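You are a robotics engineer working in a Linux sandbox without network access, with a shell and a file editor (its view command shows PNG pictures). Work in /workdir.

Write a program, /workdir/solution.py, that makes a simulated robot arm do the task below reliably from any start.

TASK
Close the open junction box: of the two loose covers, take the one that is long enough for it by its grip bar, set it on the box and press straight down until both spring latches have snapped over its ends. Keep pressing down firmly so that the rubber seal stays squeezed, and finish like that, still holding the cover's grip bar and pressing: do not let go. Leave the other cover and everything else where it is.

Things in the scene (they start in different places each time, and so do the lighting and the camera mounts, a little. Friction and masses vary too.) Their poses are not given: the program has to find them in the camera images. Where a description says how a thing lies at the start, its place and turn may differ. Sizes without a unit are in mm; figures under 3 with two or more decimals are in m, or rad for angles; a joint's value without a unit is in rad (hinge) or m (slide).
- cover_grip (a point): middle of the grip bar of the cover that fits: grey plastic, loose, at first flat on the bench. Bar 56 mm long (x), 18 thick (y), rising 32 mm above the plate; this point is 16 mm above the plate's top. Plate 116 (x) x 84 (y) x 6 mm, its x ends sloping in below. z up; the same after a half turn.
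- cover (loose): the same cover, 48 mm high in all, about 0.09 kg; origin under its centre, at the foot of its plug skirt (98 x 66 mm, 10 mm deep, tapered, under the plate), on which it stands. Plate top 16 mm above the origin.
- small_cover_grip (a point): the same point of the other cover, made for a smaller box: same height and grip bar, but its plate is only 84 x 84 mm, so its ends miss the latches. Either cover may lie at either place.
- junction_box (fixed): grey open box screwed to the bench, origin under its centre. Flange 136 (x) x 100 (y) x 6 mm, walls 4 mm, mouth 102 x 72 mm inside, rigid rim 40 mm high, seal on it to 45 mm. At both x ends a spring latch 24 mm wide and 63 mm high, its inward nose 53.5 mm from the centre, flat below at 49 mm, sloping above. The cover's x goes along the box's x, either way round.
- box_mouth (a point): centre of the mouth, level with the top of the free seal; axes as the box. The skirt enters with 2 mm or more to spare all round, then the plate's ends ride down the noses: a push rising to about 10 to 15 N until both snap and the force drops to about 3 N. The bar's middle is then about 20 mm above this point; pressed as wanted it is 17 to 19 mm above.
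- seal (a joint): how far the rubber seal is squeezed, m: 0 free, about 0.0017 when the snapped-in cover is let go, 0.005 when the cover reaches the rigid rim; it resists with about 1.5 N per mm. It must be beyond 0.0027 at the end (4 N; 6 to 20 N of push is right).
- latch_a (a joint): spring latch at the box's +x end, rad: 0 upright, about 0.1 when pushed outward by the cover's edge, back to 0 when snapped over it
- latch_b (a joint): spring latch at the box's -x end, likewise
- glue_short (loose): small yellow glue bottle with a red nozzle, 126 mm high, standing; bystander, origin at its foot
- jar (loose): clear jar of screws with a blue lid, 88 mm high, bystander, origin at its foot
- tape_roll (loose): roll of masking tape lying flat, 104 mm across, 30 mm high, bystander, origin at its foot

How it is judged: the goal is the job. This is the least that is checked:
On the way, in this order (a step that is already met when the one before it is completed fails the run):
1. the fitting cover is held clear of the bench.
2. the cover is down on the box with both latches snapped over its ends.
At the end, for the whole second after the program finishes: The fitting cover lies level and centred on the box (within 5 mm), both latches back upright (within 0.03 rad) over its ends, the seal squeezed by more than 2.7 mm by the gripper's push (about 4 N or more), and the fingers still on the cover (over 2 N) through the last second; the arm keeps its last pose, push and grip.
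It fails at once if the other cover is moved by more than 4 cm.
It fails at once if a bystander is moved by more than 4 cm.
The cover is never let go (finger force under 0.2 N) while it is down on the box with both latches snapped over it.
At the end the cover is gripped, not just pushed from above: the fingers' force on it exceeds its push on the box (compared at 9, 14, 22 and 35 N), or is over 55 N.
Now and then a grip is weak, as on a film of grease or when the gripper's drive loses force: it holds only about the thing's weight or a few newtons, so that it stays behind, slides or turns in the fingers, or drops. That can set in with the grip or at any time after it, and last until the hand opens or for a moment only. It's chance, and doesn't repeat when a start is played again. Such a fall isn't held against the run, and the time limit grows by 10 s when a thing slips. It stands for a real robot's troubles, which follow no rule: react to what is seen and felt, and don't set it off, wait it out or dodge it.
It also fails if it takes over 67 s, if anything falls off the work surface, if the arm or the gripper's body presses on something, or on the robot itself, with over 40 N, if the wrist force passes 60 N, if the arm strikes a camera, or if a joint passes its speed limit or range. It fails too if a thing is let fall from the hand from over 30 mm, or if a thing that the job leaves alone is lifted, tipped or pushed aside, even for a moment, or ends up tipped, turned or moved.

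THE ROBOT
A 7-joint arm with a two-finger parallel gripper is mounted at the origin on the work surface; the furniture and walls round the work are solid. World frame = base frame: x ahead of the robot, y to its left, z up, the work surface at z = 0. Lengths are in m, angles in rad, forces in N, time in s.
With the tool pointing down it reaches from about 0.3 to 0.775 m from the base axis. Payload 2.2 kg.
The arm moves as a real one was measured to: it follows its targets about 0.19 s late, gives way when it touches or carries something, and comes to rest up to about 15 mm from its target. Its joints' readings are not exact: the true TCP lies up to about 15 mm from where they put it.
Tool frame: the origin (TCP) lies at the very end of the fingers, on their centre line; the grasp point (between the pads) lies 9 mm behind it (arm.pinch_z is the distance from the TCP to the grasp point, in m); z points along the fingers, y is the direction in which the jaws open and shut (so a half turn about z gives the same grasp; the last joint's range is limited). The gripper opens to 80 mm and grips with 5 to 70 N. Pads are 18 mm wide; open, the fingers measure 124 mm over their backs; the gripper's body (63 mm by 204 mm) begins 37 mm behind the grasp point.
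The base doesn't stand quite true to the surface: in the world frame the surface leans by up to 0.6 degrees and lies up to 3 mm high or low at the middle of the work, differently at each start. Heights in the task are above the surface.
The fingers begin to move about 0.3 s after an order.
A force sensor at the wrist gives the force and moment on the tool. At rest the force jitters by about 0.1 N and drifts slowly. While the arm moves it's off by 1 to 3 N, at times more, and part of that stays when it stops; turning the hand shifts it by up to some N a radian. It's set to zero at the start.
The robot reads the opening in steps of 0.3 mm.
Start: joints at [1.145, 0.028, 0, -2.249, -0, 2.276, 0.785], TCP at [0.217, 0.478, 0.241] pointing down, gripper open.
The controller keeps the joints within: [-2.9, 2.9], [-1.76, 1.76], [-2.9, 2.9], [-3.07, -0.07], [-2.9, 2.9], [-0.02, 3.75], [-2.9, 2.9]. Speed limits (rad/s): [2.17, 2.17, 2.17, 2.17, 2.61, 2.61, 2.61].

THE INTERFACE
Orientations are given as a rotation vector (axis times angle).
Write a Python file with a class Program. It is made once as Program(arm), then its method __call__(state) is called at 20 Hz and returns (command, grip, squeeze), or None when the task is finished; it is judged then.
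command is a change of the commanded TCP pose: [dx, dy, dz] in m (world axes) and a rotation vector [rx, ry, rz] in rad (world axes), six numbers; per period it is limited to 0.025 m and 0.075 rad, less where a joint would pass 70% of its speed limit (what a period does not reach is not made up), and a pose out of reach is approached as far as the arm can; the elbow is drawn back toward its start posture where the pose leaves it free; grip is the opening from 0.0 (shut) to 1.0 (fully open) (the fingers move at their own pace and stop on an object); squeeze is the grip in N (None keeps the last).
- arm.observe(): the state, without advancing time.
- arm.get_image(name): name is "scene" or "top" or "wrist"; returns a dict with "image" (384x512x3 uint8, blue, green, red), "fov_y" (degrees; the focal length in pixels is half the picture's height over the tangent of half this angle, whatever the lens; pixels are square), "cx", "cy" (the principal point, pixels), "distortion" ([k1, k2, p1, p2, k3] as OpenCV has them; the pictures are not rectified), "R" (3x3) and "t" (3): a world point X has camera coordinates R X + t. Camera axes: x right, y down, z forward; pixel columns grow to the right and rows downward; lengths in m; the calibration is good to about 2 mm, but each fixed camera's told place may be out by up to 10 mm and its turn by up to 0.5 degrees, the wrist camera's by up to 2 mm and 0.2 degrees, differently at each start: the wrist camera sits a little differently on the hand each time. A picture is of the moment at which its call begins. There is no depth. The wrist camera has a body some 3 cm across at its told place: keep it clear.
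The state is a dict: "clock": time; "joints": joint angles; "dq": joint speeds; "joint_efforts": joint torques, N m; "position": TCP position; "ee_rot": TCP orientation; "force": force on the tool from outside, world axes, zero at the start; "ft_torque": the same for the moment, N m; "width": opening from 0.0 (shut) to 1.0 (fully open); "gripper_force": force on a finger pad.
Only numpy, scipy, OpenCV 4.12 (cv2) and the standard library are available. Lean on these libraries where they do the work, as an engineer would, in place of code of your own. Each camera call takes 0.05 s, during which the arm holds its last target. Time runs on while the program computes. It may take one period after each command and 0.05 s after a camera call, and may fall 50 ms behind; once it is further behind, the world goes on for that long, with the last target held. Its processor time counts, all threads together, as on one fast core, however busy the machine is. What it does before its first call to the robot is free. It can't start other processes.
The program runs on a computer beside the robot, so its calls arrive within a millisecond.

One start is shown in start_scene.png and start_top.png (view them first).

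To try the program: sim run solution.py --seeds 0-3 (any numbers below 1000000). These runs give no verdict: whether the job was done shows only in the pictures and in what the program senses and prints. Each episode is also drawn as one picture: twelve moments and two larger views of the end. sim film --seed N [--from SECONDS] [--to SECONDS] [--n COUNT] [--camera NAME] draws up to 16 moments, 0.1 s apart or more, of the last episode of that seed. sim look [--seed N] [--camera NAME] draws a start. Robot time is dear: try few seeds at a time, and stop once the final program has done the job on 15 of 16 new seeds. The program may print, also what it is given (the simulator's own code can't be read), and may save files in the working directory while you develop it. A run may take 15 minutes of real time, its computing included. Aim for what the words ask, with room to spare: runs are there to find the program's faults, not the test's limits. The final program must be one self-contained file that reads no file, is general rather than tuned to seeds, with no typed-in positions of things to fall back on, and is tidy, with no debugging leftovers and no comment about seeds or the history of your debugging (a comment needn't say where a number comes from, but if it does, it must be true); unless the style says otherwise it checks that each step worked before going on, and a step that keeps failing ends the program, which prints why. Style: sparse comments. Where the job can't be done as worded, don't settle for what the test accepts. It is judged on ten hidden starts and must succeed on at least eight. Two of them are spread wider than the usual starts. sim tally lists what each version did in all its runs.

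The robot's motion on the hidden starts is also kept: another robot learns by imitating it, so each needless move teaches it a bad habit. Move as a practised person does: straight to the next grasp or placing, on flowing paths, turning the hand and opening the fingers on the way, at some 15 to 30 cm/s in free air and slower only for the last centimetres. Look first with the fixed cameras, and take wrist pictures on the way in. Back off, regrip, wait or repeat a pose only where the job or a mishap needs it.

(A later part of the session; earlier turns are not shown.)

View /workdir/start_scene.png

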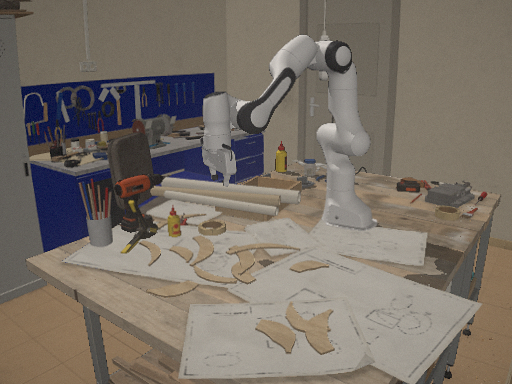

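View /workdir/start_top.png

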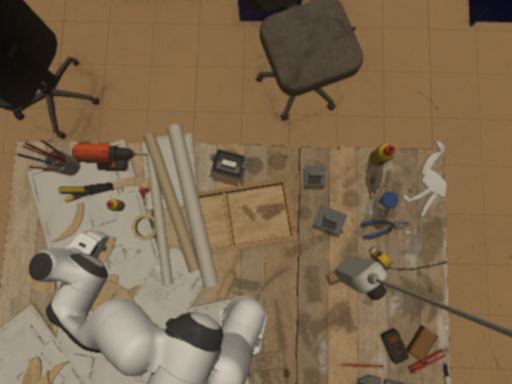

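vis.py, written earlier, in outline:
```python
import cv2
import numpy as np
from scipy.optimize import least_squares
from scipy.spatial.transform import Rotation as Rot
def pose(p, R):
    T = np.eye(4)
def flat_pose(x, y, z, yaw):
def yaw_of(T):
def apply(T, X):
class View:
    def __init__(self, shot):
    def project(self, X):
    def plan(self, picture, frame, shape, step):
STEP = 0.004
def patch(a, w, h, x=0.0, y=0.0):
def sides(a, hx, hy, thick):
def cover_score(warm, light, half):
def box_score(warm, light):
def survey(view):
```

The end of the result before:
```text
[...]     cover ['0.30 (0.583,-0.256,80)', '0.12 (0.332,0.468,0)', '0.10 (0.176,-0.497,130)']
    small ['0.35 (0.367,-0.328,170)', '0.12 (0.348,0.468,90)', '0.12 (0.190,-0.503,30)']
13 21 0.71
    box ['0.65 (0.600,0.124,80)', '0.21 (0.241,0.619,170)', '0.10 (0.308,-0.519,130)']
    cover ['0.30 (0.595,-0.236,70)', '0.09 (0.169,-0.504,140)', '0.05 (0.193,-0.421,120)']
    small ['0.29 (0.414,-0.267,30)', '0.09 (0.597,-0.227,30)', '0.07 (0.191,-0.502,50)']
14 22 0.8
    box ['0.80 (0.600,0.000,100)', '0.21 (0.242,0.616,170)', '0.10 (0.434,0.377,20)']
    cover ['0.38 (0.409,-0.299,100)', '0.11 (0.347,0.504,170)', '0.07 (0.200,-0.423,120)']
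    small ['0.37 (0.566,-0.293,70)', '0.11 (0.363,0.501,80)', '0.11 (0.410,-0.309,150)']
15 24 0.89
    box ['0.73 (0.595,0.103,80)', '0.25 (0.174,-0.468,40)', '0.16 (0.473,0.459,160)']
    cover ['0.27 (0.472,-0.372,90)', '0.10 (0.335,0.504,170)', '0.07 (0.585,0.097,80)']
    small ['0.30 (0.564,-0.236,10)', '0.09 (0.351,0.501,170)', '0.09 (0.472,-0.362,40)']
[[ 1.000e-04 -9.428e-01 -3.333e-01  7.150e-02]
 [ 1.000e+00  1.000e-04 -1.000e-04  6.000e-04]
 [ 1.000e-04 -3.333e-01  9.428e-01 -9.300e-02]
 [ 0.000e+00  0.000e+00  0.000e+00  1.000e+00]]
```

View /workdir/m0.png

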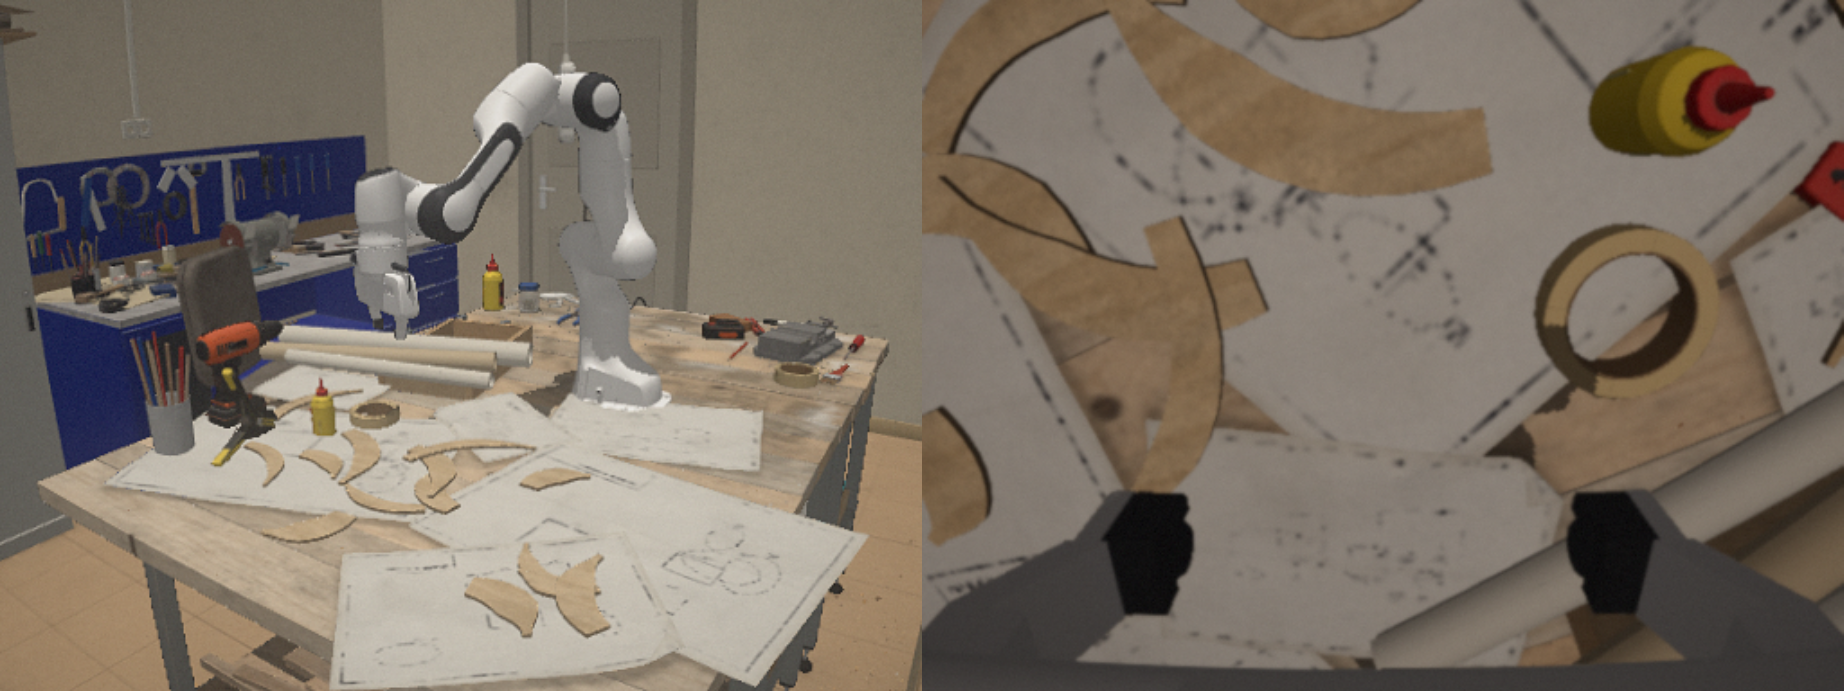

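```bash
cd /workdir; cat > t2.py <<'E'
from vis import *
import pickle
st,ims=pickle.load(open(f'd/start0.pkl','rb'))
a,b=View(ims['top']),View(ims['scene'])
for n,p,q in [('cube top',(640,360),(568,68)),('cube bottom',(565,345),(567,138)),('bottle',(648,76),(493,256)),('tube',(255,385),(530,352)),('tube2',(167,33),(278,333)),('tray',(415,152),(462,320))]:
    p=np.array(p)/2.2+[100,110];q=np.array(q)/1.8
    r=least_squares(lambda X:np.r_[a.project([X])[0]-p,b.project([X])[0]-q],[.3,0,.3]);print(n,r.x.round(3),r.fun.round(1))
E
python3 t2.py; sim look --seed 3 --camera scene
```

```text
cube top [ 0.239 -0.29   0.71 ] [ 0.5  0.9 -2.5  0.7]
cube bottom [ 0.233 -0.275  0.538] [ 0.6  1.1 -2.5  0.6]
bottle [ 0.634 -0.538  0.152] [ 0.9  1.3 -2.4  0.1]
tube [0.119 0.115 0.103] [ 1.5  2.4 -3.1  0.2]
tube2 [0.728 0.281 0.101] [ 0.5  0.6 -0.9 -0.3]
tray [ 0.513 -0.163  0.053] [ 2.4  3.5 -5.4 -0.2]
picture: /workdir/pics/look_2.png
```

```bash
cd /workdir; cat vis.py > ex.py; cat >> ex.py <<'E'
import pickle,time
def down(yaw): return Rot.from_euler('z',yaw)*Rot.from_euler('x',np.pi)
class Program:
    def __init__(s,arm):
        s.arm=arm;s.g=s.run();s.log=[];s.ims=[]
    def __call__(s,st):
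        s.st=st
        if not s.log: s.p=st['position'].copy();s.R=Rot.from_rotvec(st['ee_rot']);s.yaw=yaw_of(s.R.as_matrix())
        s.log.append((st,s.p.copy(),s.yaw))
        try: p,s.yaw=next(s.g)
        except StopIteration:
            f='d/e_%d.pkl'%(time.time()*1000);print(f);pickle.dump((s.log,s.ims,s.o),open(f,'wb'));return None
        R=down(s.yaw);c=np.r_[p-s.p,(R*s.R.inv()).as_rotvec()];s.p=p;s.R=R
        return c,1.0,40
    def snap(s): s.ims.append((s.arm.observe(),s.arm.get_image('wrist')))
    def go(s,p,yaw,T,hold=20):
        p0=s.p.copy();y0=s.yaw;n=int(T*20)
        for i in range(1,n+1):
            u=i/n;u=u*u*(3-2*u)
            if i%10==0: s.snap()
            yield p0+(np.array(p)-p0)*u,y0+(yaw-y0)*u
        for i in range(hold): yield s.p,s.yaw
        s.snap()
    def run(s):
        s.o=o=survey(View(s.arm.get_image('top')))
        B=o['box'][0][1];C=o['cover'][0][1]
        yield from s.go([B[0,3]-.04,B[1,3],.2],yaw_of(B),2.5)
        yield from s.go([*C[:2,3],.13],yaw_of(C),2)
        yield from s.go([*C[:2,3],.075],yaw_of(C),1)
        for d in np.array([[.002,0,0],[.002,0,0],[-.004,0,0],[0,.002,0],[0,-.004,0]]): yield from s.go(s.p+d,s.yaw,.2,14)
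        yield from s.go([*C[:2,3],.13],yaw_of(C),.8,0)
        yield from s.go([*B[:2,3],.13],yaw_of(B),2)
        yield from s.go([*B[:2,3],.09],yaw_of(B),.8)
E
sim run ex.py --seeds 11-12; ls d/e_*
```

```text
seed 11: stopped at 10.82 s: the arm or the gripper's body pressed on something with over 40 N (arm wrist1 on hang_socket_c0) (10.82 s, 0.75 s of it while the program computed)
  peaks (forces smoothed over 0.04 s; joint_speed as a share of its limit): {'wrist_N': 1.49, 'joint_speed': 0.38}
seed 12: ran (22.02 s, 0.67 s of it while the program computed)
  peaks (forces smoothed over 0.04 s; joint_speed as a share of its limit): {'wrist_N': 1.29, 'joint_speed': 0.29}
  printed:
    d/e_1799216109713.pkl
seed 11 drawn, picture: /workdir/pics/film_20_11.png
seed 12 drawn, picture: /workdir/pics/film_20_12.png
2 run
d/e_1799216109713.pkl
```

View /workdir/pics/film_20_11.png

```bash
cd /workdir; mv d/e_1799216109713.pkl d/e12.pkl; cat > t3.py <<'E'
from vis import *
import pickle
np.set_printoptions(precision=1,suppress=True,linewidth=200)
log,ims,o=pickle.load(open('d/e12.pkl','rb'))
print(len(ims))
I=[i['image'] for s,i in ims]
sel=[2,3,5,7,8,10,13,19,21,22,24,26]
cv2.imwrite('m0.png',np.vstack([np.hstack([I[k] for k in sel[j:j+3]]) for j in range(0,12,3)]))
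for st,p,y in log[::4]:
    R=Rot.from_euler('z',y)*Rot.from_euler('x',np.pi)
    print(round(st['clock'],2),p*1e3,(st['position']-p)*1e3,np.degrees((Rot.from_rotvec(st['ee_rot'])*R.inv()).as_rotvec()),st['force'])
for st,i in ims[:10]:
    T=pose(st['position'],Rot.from_rotvec(st['ee_rot']).as_matrix())
    print(np.linalg.inv(View(i).T@T)[:3,3]*1e3)
E
python3 t3.py
```

View /workdir/m0.png

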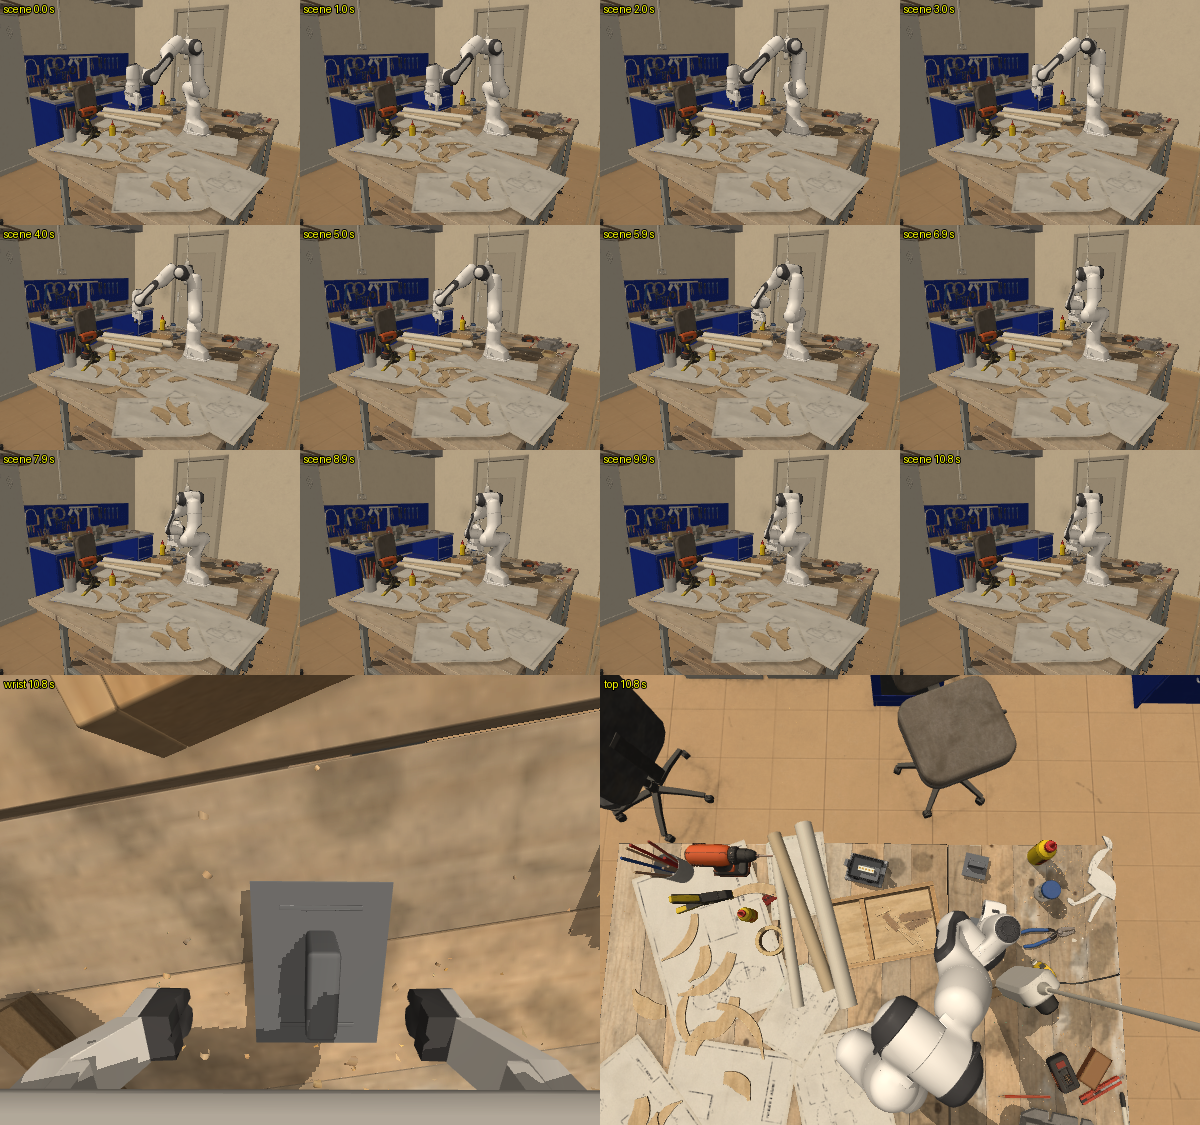

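```text
28
0.0 [217.6 478.2 242. ] [0. 0. 0.] [ 0.1 -0.  -0. ] [0. 0. 0.]
0.92 [223.5 471.9 241.2] [-5.6  6.1  0.8] [ 0.1 -0.  -0.3] [-0.3 -0.   0.1]
1.12 [240.  454.4 239.1] [-15.2  19.7   2.1] [-0.  -0.  -1.1] [-1.2  0.4  0.2]
1.37 [264.9 427.9 235.9] [-16.9  26.4  -0.1] [-0.7  0.3 -1.6] [-0.4  0.   0.4]
1.57 [296.4 394.5 231.8] [-25.1  35.8   1. ] [-1.   0.6 -2.1] [-1.1  0.4  0.2]
1.82 [332.3 356.2 227.2] [-19.1  29.9   1. ] [-0.8  0.8 -2.1] [ 0.4 -0.8  0.2]
2.02 [370.8 315.3 222.2] [-28.8  38.5   2.6] [-0.6  0.9 -2.6] [-0.3  0.8 -0.2]
2.22 [409.7 273.9 217.2] [-32.7  40.    4.6] [-0.4  0.9 -2.7] [ 0.4  0.5 -0.7]
2.47 [447.2 234.1 212.4] [-29.1  26.5   7.3] [-0.1  0.6 -2.5] [ 0.  -0.6 -0. ]
2.67 [481.1 198.  208. ] [-36.7  28.5   7.8] [-0.2  0.3 -2.1] [-0.4  0.7 -0.1]
2.92 [509.6 167.7 204.4] [-25.5  13.9   7.3] [-0.6 -0.  -1.4] [ 0.4 -0.4 -0.2]
3.12 [530.5 145.5 201.7] [-24.3  13.8   6.2] [-0.7 -0.1 -1.3] [-0.4 -0.  -0.1]
3.32 [542.  133.3 200.2] [-16.2   6.6   4.8] [-0.7 -0.4 -0.9] [ 0.2 -0.2  0.1]
3.57 [543.5 131.7 200. ] [-4.  -5.1  2. ] [-0.9 -0.5 -0.5] [-0.1 -0.1  0.1]
3.77 [543.5 131.7 200. ] [-2.7 -3.2  1. ] [-0.8 -0.5 -0.3] [-0.4 -0.1  0. ]
3.97 [543.5 131.7 200. ] [-2.8 -1.7  0.9] [-0.6 -0.4 -0.2] [-0.3  0.  -0.3]
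4.17 [543.5 131.7 200. ] [-2.6 -1.7  0.7] [-0.4 -0.4 -0.2] [-0.5  0.  -0.3]
4.37 [543.5 131.7 200. ] [-2.6 -1.4  0.5] [-0.3 -0.3 -0.2] [-0.2  0.2 -0.2]
4.62 [543.8 128.9 199.5] [-2.8  1.7  0.9] [-0.1 -0.3 -0.2] [-0.6  0.1  0. ]
4.82 [545.9 108.1 195.7] [-4.2 19.   4.4] [-0.  -0.2 -0.5] [-0.4  0.7 -0.1]
5.07 [549.7  71.1 189.1] [-2.7 27.1  8.1] [-0.2  0.  -0.6] [-0.5 -0.2 -0. ]
5.27 [554.7  22.5 180.3] [-4.  42.9 11.8] [-0.3  0.4 -0.6] [0.2 1.1 0.5]
5.47 [560.4 -33.1 170.2] [-5.4 50.1 13.8] [-0.7  0.4 -0.4] [-0.8  0.1  0.2]
5.72 [566.4 -91.1 159.8] [-10.8  40.7  11.3] [-0.8  0.6 -0.5] [-0.5 -0.4 -0.7]
5.92 [ 572.1 -146.7  149.7] [-13.5  50.5  14. ] [-0.7  0.5 -0.3] [-0.1  0.5  0.5]
6.17 [ 577.1 -195.4  140.9] [-12.7  31.4  12.1] [-0.7  0.4 -0.4] [-0.5 -0.8  0.6]
6.37 [ 580.9 -232.4  134.3] [-12.5  29.5  10.6] [-1.   0.3 -0.4] [-0.  -0.5 -0.3]
6.57 [ 583.  -253.1  130.5] [-9.5 18.1  7.9] [-1.3 -0.1 -0.4] [-0.9 -0.5 -0.3]
6.82 [ 583.3 -255.9  130. ] [-5.4 -1.4  2.1] [-1.4 -0.4 -0.4] [-0.1 -0.8 -0. ]
7.02 [ 583.3 -255.9  130. ] [-2.5 -0.5  0.8] [-1.1 -0.6 -0.3] [0.1 0.4 0.2]
7.22 [ 583.3 -255.9  130. ] [-1.   1.6  0.8] [-0.8 -0.8 -0.2] [-0.4  0.2  0.3]
7.42 [ 583.3 -255.9  130. ] [-0.7  1.8  0.4] [-0.5 -0.9 -0.3] [-0.2 -0.2  0.1]
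7.62 [ 583.3 -255.9  130. ] [-0.5  2.   0.2] [-0.3 -1.  -0.3] [-0.4  0.   0.3]
7.87 [ 583.3 -255.9  128.5] [-0.4  1.9  1.4] [-0.2 -1.  -0.1] [-0.2 -0.   0.2]
8.07 [ 583.3 -255.9  118.1] [-0.6  2.1 10.8] [-0.1 -0.9  0.1] [-0.4 -0.1  0.4]
8.32 [ 583.3 -255.9  102.5] [-4.   3.5 15.1] [ 0.4 -0.   0.2] [-0.3 -0.3  0.1]
8.52 [ 583.3 -255.9   86.9] [-5.5  3.8 17.7] [0.6 0.3 0.3] [-0.1 -0.  -0.1]
8.72 [ 583.3 -255.9   76.5] [-5.8  3.9 13.3] [0.6 0.4 0.4] [-0.3  0.2 -0.2]
8.97 [ 583.3 -255.9   75. ] [-5.7  3.6  2.8] [0.6 0.5 0.5] [-0.5  0.1 -0.1]
9.17 [ 583.3 -255.9   75. ] [-4.8  3.2  2.3] [0.6 0.4 0.6] [-0.1 -0.   0.2]
9.37 [ 583.3 -255.9   75. ] [-4.2  3.   2.7] [0.5 0.4 0.6] [-0.2  0.1  0.2]
9.57 [ 583.3 -255.9   75. ] [-4.2  2.9  2.6] [0.5 0.4 0.6] [-0.2 -0.   0.2]
9.77 [ 583.3 -255.9   75. ] [-4.2  3.   2.6] [0.5 0.4 0.6] [-0.2 -0.1  0.2]
10.02 [ 584.3 -255.9   75. ] [-5.2  2.9  2.5] [0.5 0.4 0.6] [-0.3 -0.1  0.3]
10.22 [ 585.3 -255.9   75. ] [-5.3  3.   3.1] [0.5 0.3 0.6] [-0.   0.2 -0.1]
10.42 [ 585.3 -255.9   75. ] [-4.4  3.2  3.6] [0.5 0.3 0.6] [-0.1 -0.1 -0. ]
10.62 [ 585.3 -255.9   75. ] [-4.4  3.1  3.5] [0.5 0.3 0.6] [-0.1 -0.   0.1]
10.82 [ 585.3 -255.9   75. ] [-4.5  3.   3.4] [0.5 0.3 0.6] [-0.2 -0.2  0.1]
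11.07 [ 587.3 -255.9   75. ] [-6.2  3.   3.5] [0.5 0.3 0.6] [-0.3  0.1  0.2]
11.27 [ 587.3 -255.9   75. ] [-4.6  3.1  3.6] [0.4 0.2 0.6] [-0.3 -0.  -0. ]
11.47 [ 587.3 -255.9   75. ] [-4.2  3.1  3.3] [0.4 0.2 0.6] [-0.3 -0.3  0.2]
11.67 [ 587.3 -255.9   75. ] [-4.2  2.9  3.3] [0.4 0.2 0.6] [-0.2 -0.   0.3]
11.92 [ 585.3 -255.9   75. ] [-2.2  2.9  3.3] [0.4 0.2 0.6] [-0.1 -0.2  0.1]
12.12 [ 583.3 -255.9   75. ] [-0.5  2.2  3.3] [0.4 0.2 0.6] [-0.5  0.1  0.1]
12.32 [ 583.3 -255.9   75. ] [-0.9  1.2  3.2] [0.4 0.2 0.5] [-0.3 -0.1  0.1]
12.52 [ 583.3 -255.9   75. ] [-0.9  1.3  3.2] [0.4 0.2 0.6] [-0.3 -0.2 -0. ]
12.72 [ 583.3 -255.9   75. ] [-0.9  1.4  3.2] [0.4 0.2 0.6] [-0.4  0.  -0.3]
12.97 [ 583.3 -253.9   75. ] [-0.8 -0.4  3.2] [0.4 0.2 0.6] [-0.2 -0.1 -0.3]
13.17 [ 583.3 -253.9   75. ] [-0.3  0.9  3.2] [0.4 0.2 0.6] [-0.3  0.2  0. ]
13.37 [ 583.3 -253.9   75. ] [-0.1  1.2  3.2] [0.4 0.2 0.6] [-0.3  0.1  0.2]
13.57 [ 583.3 -253.9   75. ] [-0.2  1.1  3.2] [0.4 0.2 0.6] [-0.6  0.1  0.2]
13.82 [ 583.3 -255.9   75. ] [-0.2  3.   3.1] [0.4 0.2 0.6] [-0.4  0.3  0.2]
14.02 [ 583.3 -257.9   75. ] [-0.9  3.5  3.1] [0.4 0.2 0.5] [-0.1  0.1  0.2]
14.22 [ 583.3 -257.9   75. ] [-1.8  1.4  3.1] [0.4 0.2 0.3] [-0.1  0.   0.2]
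14.42 [ 583.3 -257.9   75. ] [-1.7  1.6  3.1] [0.4 0.2 0.4] [-0.5  0.1  0.1]
14.62 [ 583.3 -257.9   75. ] [-1.6  1.9  3.1] [0.4 0.2 0.4] [-0.3  0.1  0.2]
14.87 [ 583.3 -257.6   83.6] [-1.6  1.6 -5.5] [0.4 0.2 0.4] [-0.4  0.1  0.2]
15.07 [ 583.3 -256.9  102.5] [  0.2   0.4 -21.5] [ 0.3 -0.1  0.5] [-0.4 -0.3 -0.7]
15.32 [ 583.3 -256.3  121.4] [  4.9  -1.2 -21.2] [-0.1 -1.   0.6] [ 0.2 -0.  -0.1]
15.52 [ 583.3 -255.9  130. ] [  5.6  -1.2 -12.7] [-0.1 -1.1  0.6] [-0.5 -0.1  0.3]
15.77 [ 583.3 -245.1  130. ] [  6.3 -11.5  -2.2] [-0.1 -1.3  0.6] [-0.8 -0.1  0.2]
15.97 [ 583.3 -215.6  130. ] [  7.4 -31.   -4.1] [ 0.3 -1.1  0.5] [-0.2 -0.7  0.4]
16.22 [ 583.3 -172.2  130. ] [  8.4 -37.7  -5.6] [ 0.8 -0.2  0.6] [-0.  -0.3  0.7]
16.42 [ 583.4 -119.5  130. ] [  8.3 -49.9  -4.7] [1.  0.4 0.5] [ 0.1 -0.6 -0.4]
16.67 [583.4 -62.1 130. ] [  8.7 -37.2  -4.3] [1.  0.6 0.7] [ 0.1  1.3 -0.3]
16.87 [583.4  -4.8 130. ] [  7.  -47.   -3.6] [0.9 0.7 0.7] [-0.3 -0.4  1. ]
17.07 [583.4  48.  130. ] [  5.7 -46.8  -3.1] [0.9 0.8 0.6] [-0.5 -0.8  0.3]
17.32 [583.5  91.4 130. ] [  2.3 -28.   -2.7] [0.8 0.8 0.8] [-0.3  1.2 -0.2]
17.52 [583.5 120.8 130. ] [ -1.5 -25.6  -2.2] [0.6 0.8 0.6] [-0.6  0.   0.3]
17.77 [583.5 131.7 130. ] [-3.8 -4.9  1. ] [0.6 0.4 0.7] [-1.   0.6  0. ]
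17.97 [583.5 131.7 130. ] [-4.   1.   1.9] [0.7 0.3 0.6] [-0.3  0.1  0.5]
18.17 [583.5 131.7 130. ] [-3.6 -1.   1.8] [0.6 0.2 0.5] [-0.2  0.   0.1]
18.37 [583.5 131.7 130. ] [-3.4 -2.   1.7] [0.5 0.2 0.4] [-0.5  0.1 -0. ]
18.57 [583.5 131.7 130. ] [-3.5 -2.   1.6] [0.4 0.2 0.5] [-0.6 -0.   0.3]
18.77 [583.5 131.7 130. ] [-3.4 -2.1  1.5] [0.2 0.2 0.5] [-0.4  0.1  0.1]
19.02 [583.5 131.7 123.8] [-3.3 -2.4  7.7] [0.1 0.2 0.5] [-0.2 -0.2  0.4]
19.22 [583.5 131.7 110. ] [-4.2 -2.8 17. ] [-0.   0.4  0.5] [-0.4  0.6  0.9]
19.47 [583.5 131.7  96.2] [-4.5 -2.9 14.8] [-0.   0.5  0.5] [-0.   0.2  0.1]
19.67 [583.5 131.7  90. ] [-4.8 -3.   8.9] [-0.1  0.6  0.5] [-0.  -0.2  0.2]
19.87 [583.5 131.7  90. ] [-5.3 -3.2  2.1] [-0.1  0.7  0.5] [-0.3  0.2 -0.1]
20.07 [583.5 131.7  90. ] [-4.5 -3.1  2.2] [-0.2  0.6  0.5] [-0.2  0.2  0.1]
20.27 [583.5 131.7  90. ] [-4.  -3.1  2.5] [-0.3  0.5  0.6] [0.  0.2 0.3]
20.47 [583.5 131.7  90. ] [-4.  -3.3  2.5] [-0.3  0.5  0.6] [-0.2  0.1  0.3]
20.67 [583.5 131.7  90. ] [-4.  -3.4  2.5] [-0.4  0.5  0.6] [-0.2  0.2  0.2]
[ 71.5   0.6 -93. ]
[ 71.5   0.6 -93. ]
[ 71.5   0.6 -93. ]
[ 71.5   0.6 -93. ]
[ 71.5   0.6 -93. ]
[ 71.5   0.6 -93. ]
[ 71.5   0.6 -93. ]
[ 71.5   0.6 -93. ]
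[ 71.5   0.6 -93. ]
[ 71.5   0.6 -93. ]
```

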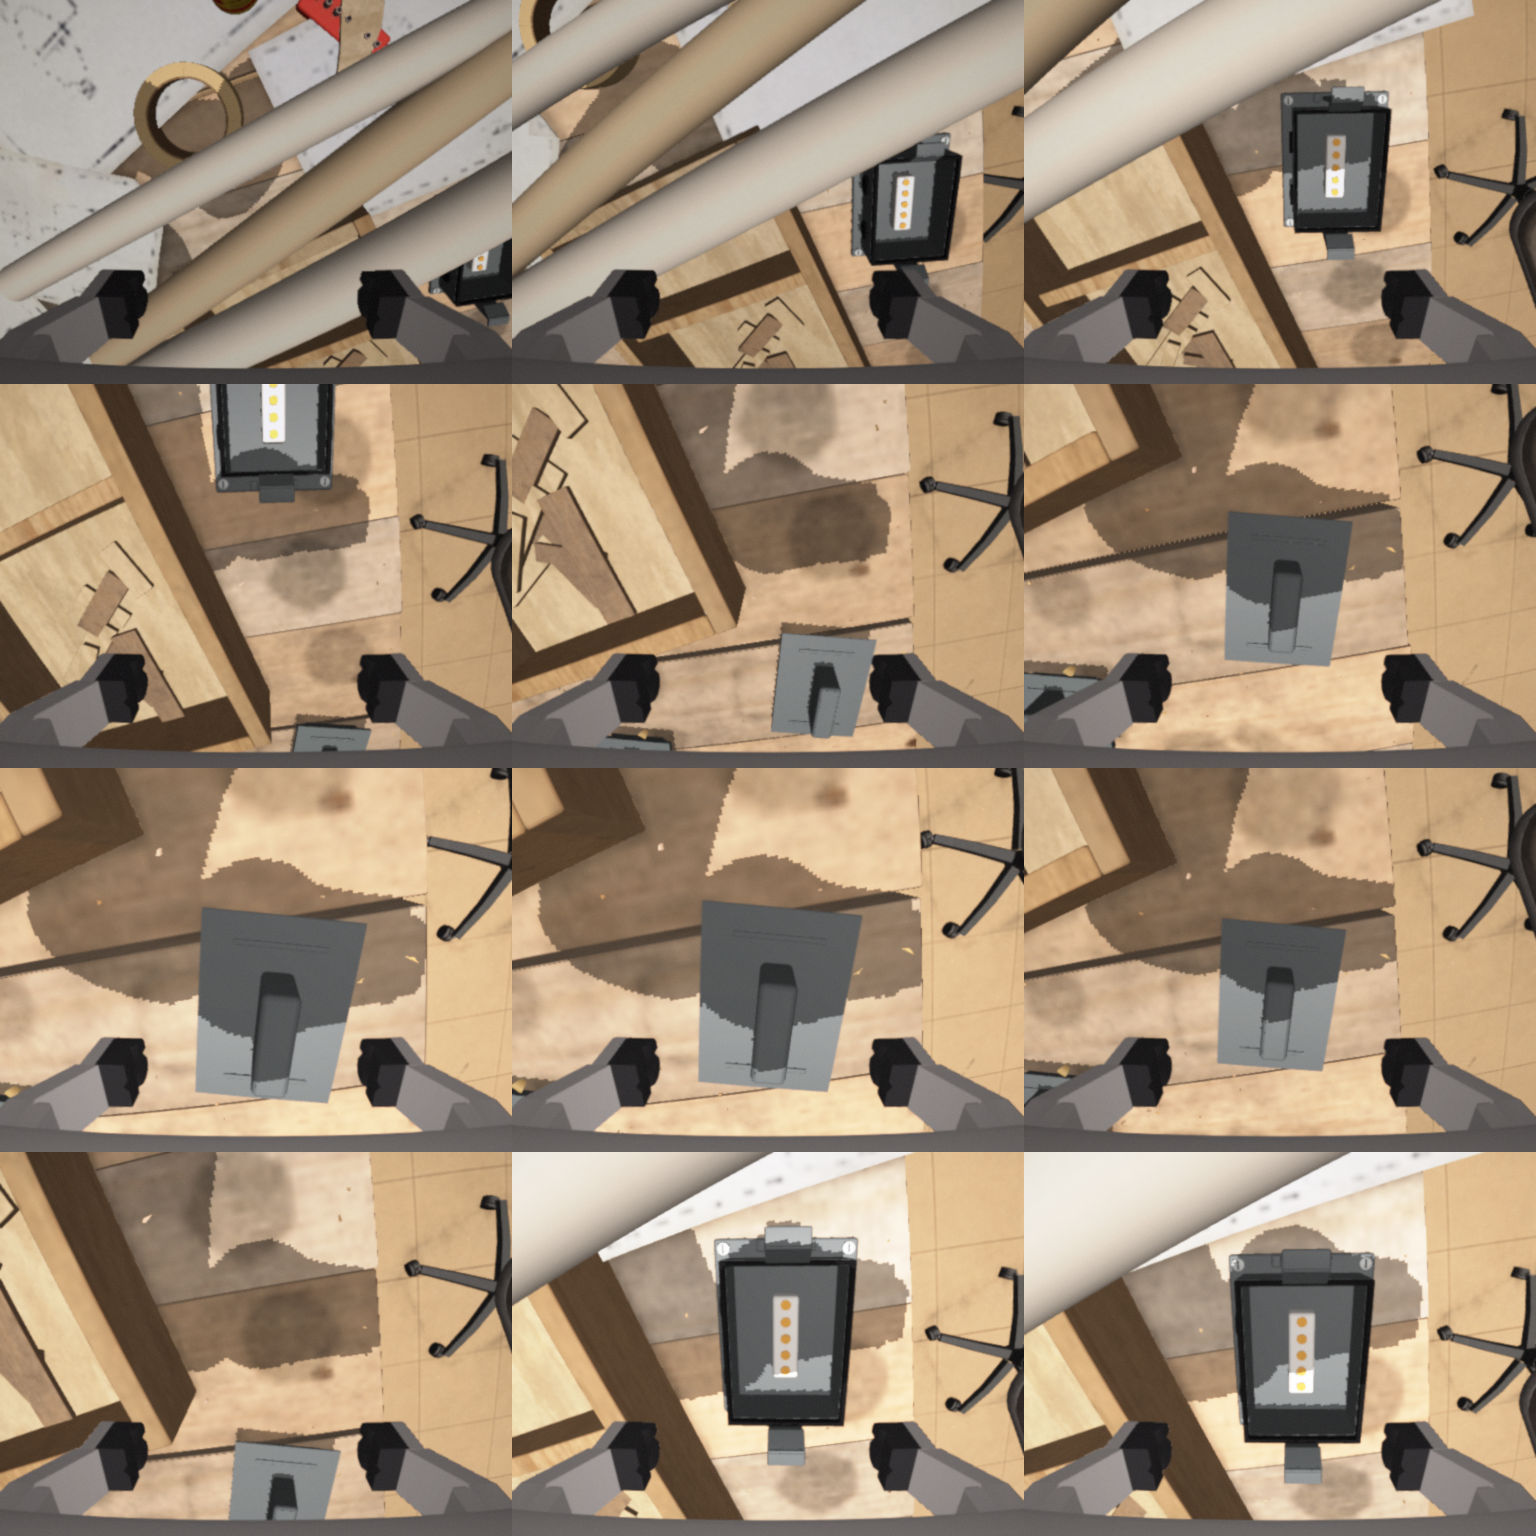

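```bash
cd /workdir; cat vis.py > ex2.py; cat >> ex2.py <<'E'
import pickle,time
class Program:
    def __init__(s,arm):
        s.arm=arm;s.g=s.run();s.log=[];s.ims=[]
    def __call__(s,st):
        s.st=st
        if not s.log: s.p=st['position'].copy();s.R=Rot.from_rotvec(st['ee_rot'])
        s.log.append(st)
        try: p,R=next(s.g)
        except StopIteration:
            pickle.dump((s.log,s.ims),open('d/sock.pkl','wb'));return None
        c=np.r_[p-s.p,(R*s.R.inv()).as_rotvec()];s.p=p;s.R=R
        return c,1.0,40
    def go(s,p,R,T):
        p0=s.p.copy();R0=s.R;n=int(T*20);w=(R*R0.inv()).as_rotvec()
        for i in range(1,n+1):
            u=i/n;u=u*u*(3-2*u)
            yield p0+(np.array(p)-p0)*u,Rot.from_rotvec(w*u)*R0
        for i in range(10): yield s.p,s.R
        s.ims.append({n:s.arm.get_image(n) for n in('wrist','scene','top')})
    def run(s):
        D=lambda yaw,t: Rot.from_euler('z',yaw)*Rot.from_euler('y',t)*Rot.from_euler('x',np.pi)
        yield from s.go([.45,.05,.40],D(1.2,1.3),3)
        yield from s.go([.62,-.15,.38],D(.9,1.2),2)
E
sim run ex2.py --seeds 11; cat > t4.py <<'E'
from vis import *
import pickle
log,ims=pickle.load(open('d/sock.pkl','rb'))
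z=lambda a,f:cv2.resize(a,None,fx=f,fy=f,interpolation=cv2.INTER_CUBIC)
cv2.imwrite('m0.png',np.vstack([np.hstack([z(i['wrist']['image'],1.5) for i in ims]),np.hstack([z(ims[1]['scene']['image'][10:106,250:378],6),z(ims[0]['top']['image'][225:321,310:438],6)])]))
log,ims,o=pickle.load(open('d/e12.pkl','rb'))
for st,p,y in log[::20]: print(p.round(3),st['joints'].round(3))
E
python3 t4.py
```

View /workdir/m0.png

```text
seed 11: ran (7.6 s)
  peaks (forces smoothed over 0.04 s; joint_speed as a share of its limit): {'wrist_N': 0.62, 'joint_speed': 0.31}
seed 11 drawn, picture: /workdir/pics/film_21_11.png
1 run
[0.218 0.478 0.242] [ 1.145e+00  2.700e-02 -1.000e-03 -2.248e+00  0.000e+00  2.276e+00
  7.850e-01]
[0.332 0.356 0.227] [ 1.013 -0.019 -0.124 -2.34   0.     2.301  0.479]
[0.51  0.168 0.204] [ 0.672  0.057 -0.311 -2.301  0.011  2.352 -0.207]
[0.543 0.132 0.2  ] [ 0.498  0.178 -0.264 -2.176  0.048  2.352 -0.403]
[0.55  0.071 0.189] [ 0.378  0.184 -0.203 -2.174  0.048  2.352 -0.456]
[ 0.577 -0.195  0.141] [-0.041  0.349 -0.244 -2.072  0.103  2.405 -0.952]
[ 0.583 -0.256  0.13 ] [-0.237  0.498 -0.185 -1.9    0.119  2.405 -1.093]
[ 0.583 -0.256  0.103] [-0.297  0.516 -0.123 -1.898  0.101  2.406 -1.093]
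[ 0.583 -0.256  0.075] [-0.334  0.593 -0.083 -1.886  0.083  2.466 -1.089]
[ 0.585 -0.256  0.075] [-0.354  0.593 -0.06  -1.882  0.062  2.466 -1.074]
[ 0.587 -0.256  0.075] [-0.367  0.598 -0.045 -1.875  0.049  2.466 -1.064]
[ 0.583 -0.256  0.075] [-0.379  0.598 -0.036 -1.875  0.04   2.466 -1.061]
[ 0.583 -0.254  0.075] [-0.382  0.598 -0.029 -1.875  0.034  2.466 -1.054]
[ 0.583 -0.258  0.075] [-0.391  0.598 -0.026 -1.875  0.03   2.466 -1.053]
[ 0.583 -0.245  0.13 ] [-0.391  0.513 -0.022 -1.872  0.027  2.406 -1.051]
[ 0.583 -0.005  0.13 ] [-0.149  0.405  0.06  -2.049 -0.013  2.44  -0.707]
[0.583 0.132 0.13 ] [ 0.124  0.396  0.101 -2.052 -0.041  2.444 -0.374]
[0.583 0.132 0.124] [ 0.145  0.396  0.075 -2.052 -0.041  2.444 -0.374]
[0.583 0.132 0.09 ] [ 0.168  0.473  0.051 -2.049 -0.041  2.51  -0.374]
```

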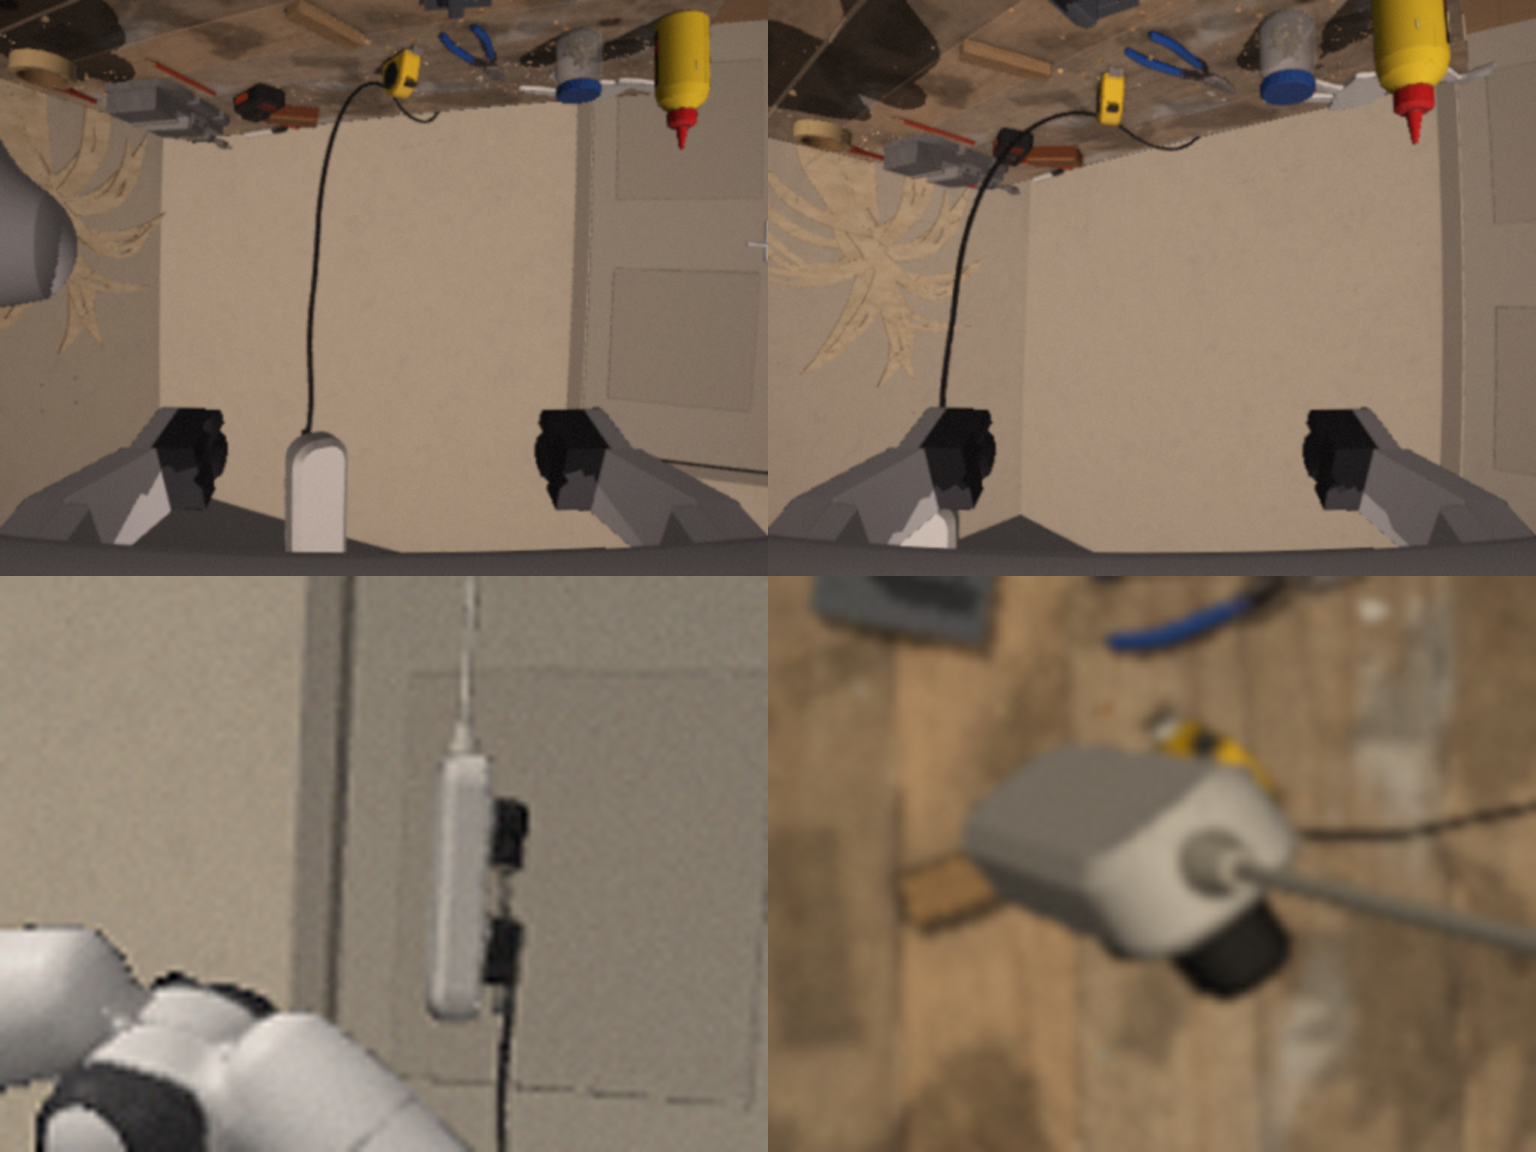

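```bash
cd /workdir; cat > kin.py <<'E'
from vis import *
DH=[(0,.333,0),(0,0,-1),(0,.316,1),(.0825,0,1),(-.0825,.384,-1),(0,0,1),(.088,0,1)]
def fk(q):
    T=np.eye(4);o=[]
    for (a,d,al),t in zip(DH,q):
        T=T@pose([a,0,0],Rot.from_euler('x',al*np.pi/2).as_matrix())@flat_pose(0,0,d,t);o.append(T)
    return o+[T@flat_pose(0,0,.107+.1122,-np.pi/4)]
CAP=[(2,(0,0,-.22),(0,0,-.07),.06),(3,(0,0,-.06),(0,0,.06),.06),(4,(0,0,-.31),(0,0,-.21),.06),(4,(0,.08,-.2),(0,.08,-.06),.03),(4,(0,.03,0),(0,.08,0),.055),(5,(0,0,-.07),(0,0,.01),.05),(6,(0,0,-.06),(0,0,.08),.04)]
S=flat_pose(.238,-.288,.5+.115,np.radians(-42));Hs=np.array([.034,.022,.115])
def clear(q):
    F=fk(q);o=[]
    for i,a,b,r in CAP:
        P=apply(np.linalg.inv(S)@F[i],np.linspace(a,b,12));d=np.abs(P)-Hs
        o.append((np.linalg.norm(np.maximum(d,0),axis=1)+np.minimum(d.max(1),0)).min()-r)
    return min(o)
def ik(p,R,q3=0):
    def f(x):
        T=fk(np.insert(x,2,q3))[-1];return np.r_[T[:3,3]-p,(Rot.from_matrix(T[:3,:3])*R.inv()).as_rotvec()]
    return np.insert(least_squares(f,[-.6,.4,-2.2,0,2.5,-1.2]).x,2,q3)
D=lambda yaw,t: Rot.from_euler('z',yaw)*Rot.from_euler('y',t)*Rot.from_euler('x',np.pi)
if __name__=='__main__':
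    import pickle
    log,ims=pickle.load(open('d/sock.pkl','rb'))
    print(fk(log[0]['joints'])[-1][:3,3],log[0]['position'])
    w,s,t=View(ims[0]['wrist']),View(ims[1]['scene']),View(ims[0]['top'])
    sc=lambda x,y:np.array([x/6+250,(y-576)/6+10]);tp=lambda x,y:np.array([(x-768)/6+310,(y-576)/6+225])
    for obs in [[(w,np.array([317,434])/1.5),(s,sc(452,1018)),(t,tp(1040,815))],[(s,sc(465,755)),(t,tp(1190,858))]]:
        r=least_squares(lambda X:np.concatenate([v.project([X])[0]-p for v,p in obs]),[.3,-.3,.5]);print(r.x.round(3),r.fun.round(1))
    for xy in [(.355,-.34),(.324,-.28),(.388,-.356),(.405,-.381),(.472,-.372),(.41,-.3),(.33,-.39),(.42,-.42),(.577,-.376)]:
        for tilt in (0,.15,.3):
            print(xy,tilt,[[round(1e3*clear(ik([*xy,z],D(1.4,tilt),q3))) for z in (.023,.06,.1,.14)] for q3 in (0,-.2)])
E
python3 kin.py
```

```text
[0.21760245 0.47819102 0.24196872] [0.21760245 0.47819102 0.24196872]
[ 0.237 -0.275  0.547] [-2.5 -1.   0.7 -2.6  1.1 -3.5]
[ 0.231 -0.263  0.733] [ 1.  -0.2 -0.2 -0.3]
(0.355, -0.34) 0 [[-34, -29, -23, -7], [-1, -11, -13, -4]]
(0.355, -0.34) 0.15 [[-41, -28, -16, 3], [-9, -10, -7, 6]]
(0.355, -0.34) 0.3 [[-46, -32, -16, 7], [-25, -19, -9, 10]]
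(0.324, -0.28) 0 [[0, 11, 27, 47], [27, 21, 30, 47]]
(0.324, -0.28) 0.15 [[-14, 7, 31, 56], [4, 17, 34, 55]]
(0.324, -0.28) 0.3 [[-19, 1, 29, 58], [-8, 8, 31, 57]]
(0.388, -0.356) 0 [[-30, -30, -30, -25], [5, -5, -14, -15]]
(0.388, -0.356) 0.15 [[-37, -31, -26, -15], [2, -5, -10, -6]]
(0.388, -0.356) 0.3 [[-40, -33, -26, -11], [-11, -11, -11, -3]]
(0.405, -0.381) 0 [[-35, -35, -35, -35], [2, -8, -16, -21]]
(0.405, -0.381) 0.15 [[-38, -34, -31, -28], [2, -6, -12, -15]]
(0.405, -0.381) 0.3 [[-41, -36, -31, -24], [-8, -10, -13, -12]]
(0.472, -0.372) 0 [[-3, -5, -5, -5], [23, 27, 20, 15]]
(0.472, -0.372) 0.15 [[-2, -1, 0, 2], [26, 32, 26, 22]]
(0.472, -0.372) 0.3 [[0, 1, 4, 7], [27, 32, 29, 26]]
(0.41, -0.3) 0 [[7, 7, 8, 12], [42, 31, 22, 21]]
(0.41, -0.3) 0.15 [[-1, 5, 11, 20], [36, 30, 26, 28]]
(0.41, -0.3) 0.3 [[0, 6, 13, 25], [27, 26, 26, 32]]
(0.33, -0.39) 0 [[-53, -48, -43, -26], [-37, -44, -44, -27]]
(0.33, -0.39) 0.15 [[-48, -40, -33, -15], [-40, -38, -33, -15]]
(0.33, -0.39) 0.3 [[-50, -40, -30, -10], [-51, -39, -30, -9]]
(0.42, -0.42) 0 [[-46, -46, -47, -47], [-9, -17, -25, -29]]
(0.42, -0.42) 0.15 [[-46, -43, -41, -39], [-5, -12, -18, -22]]
(0.42, -0.42) 0.3 [[-48, -44, -40, -36], [-11, -15, -18, -20]]
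(0.577, -0.376) 0 [[-13, -6, 6, 18], [10, 14, 21, 30]]
(0.577, -0.376) 0.15 [[-10, -1, 11, 24], [16, 21, 29, 38]]
(0.577, -0.376) 0.3 [[-8, 2, 14, 28], [21, 26, 34, 43]]
```

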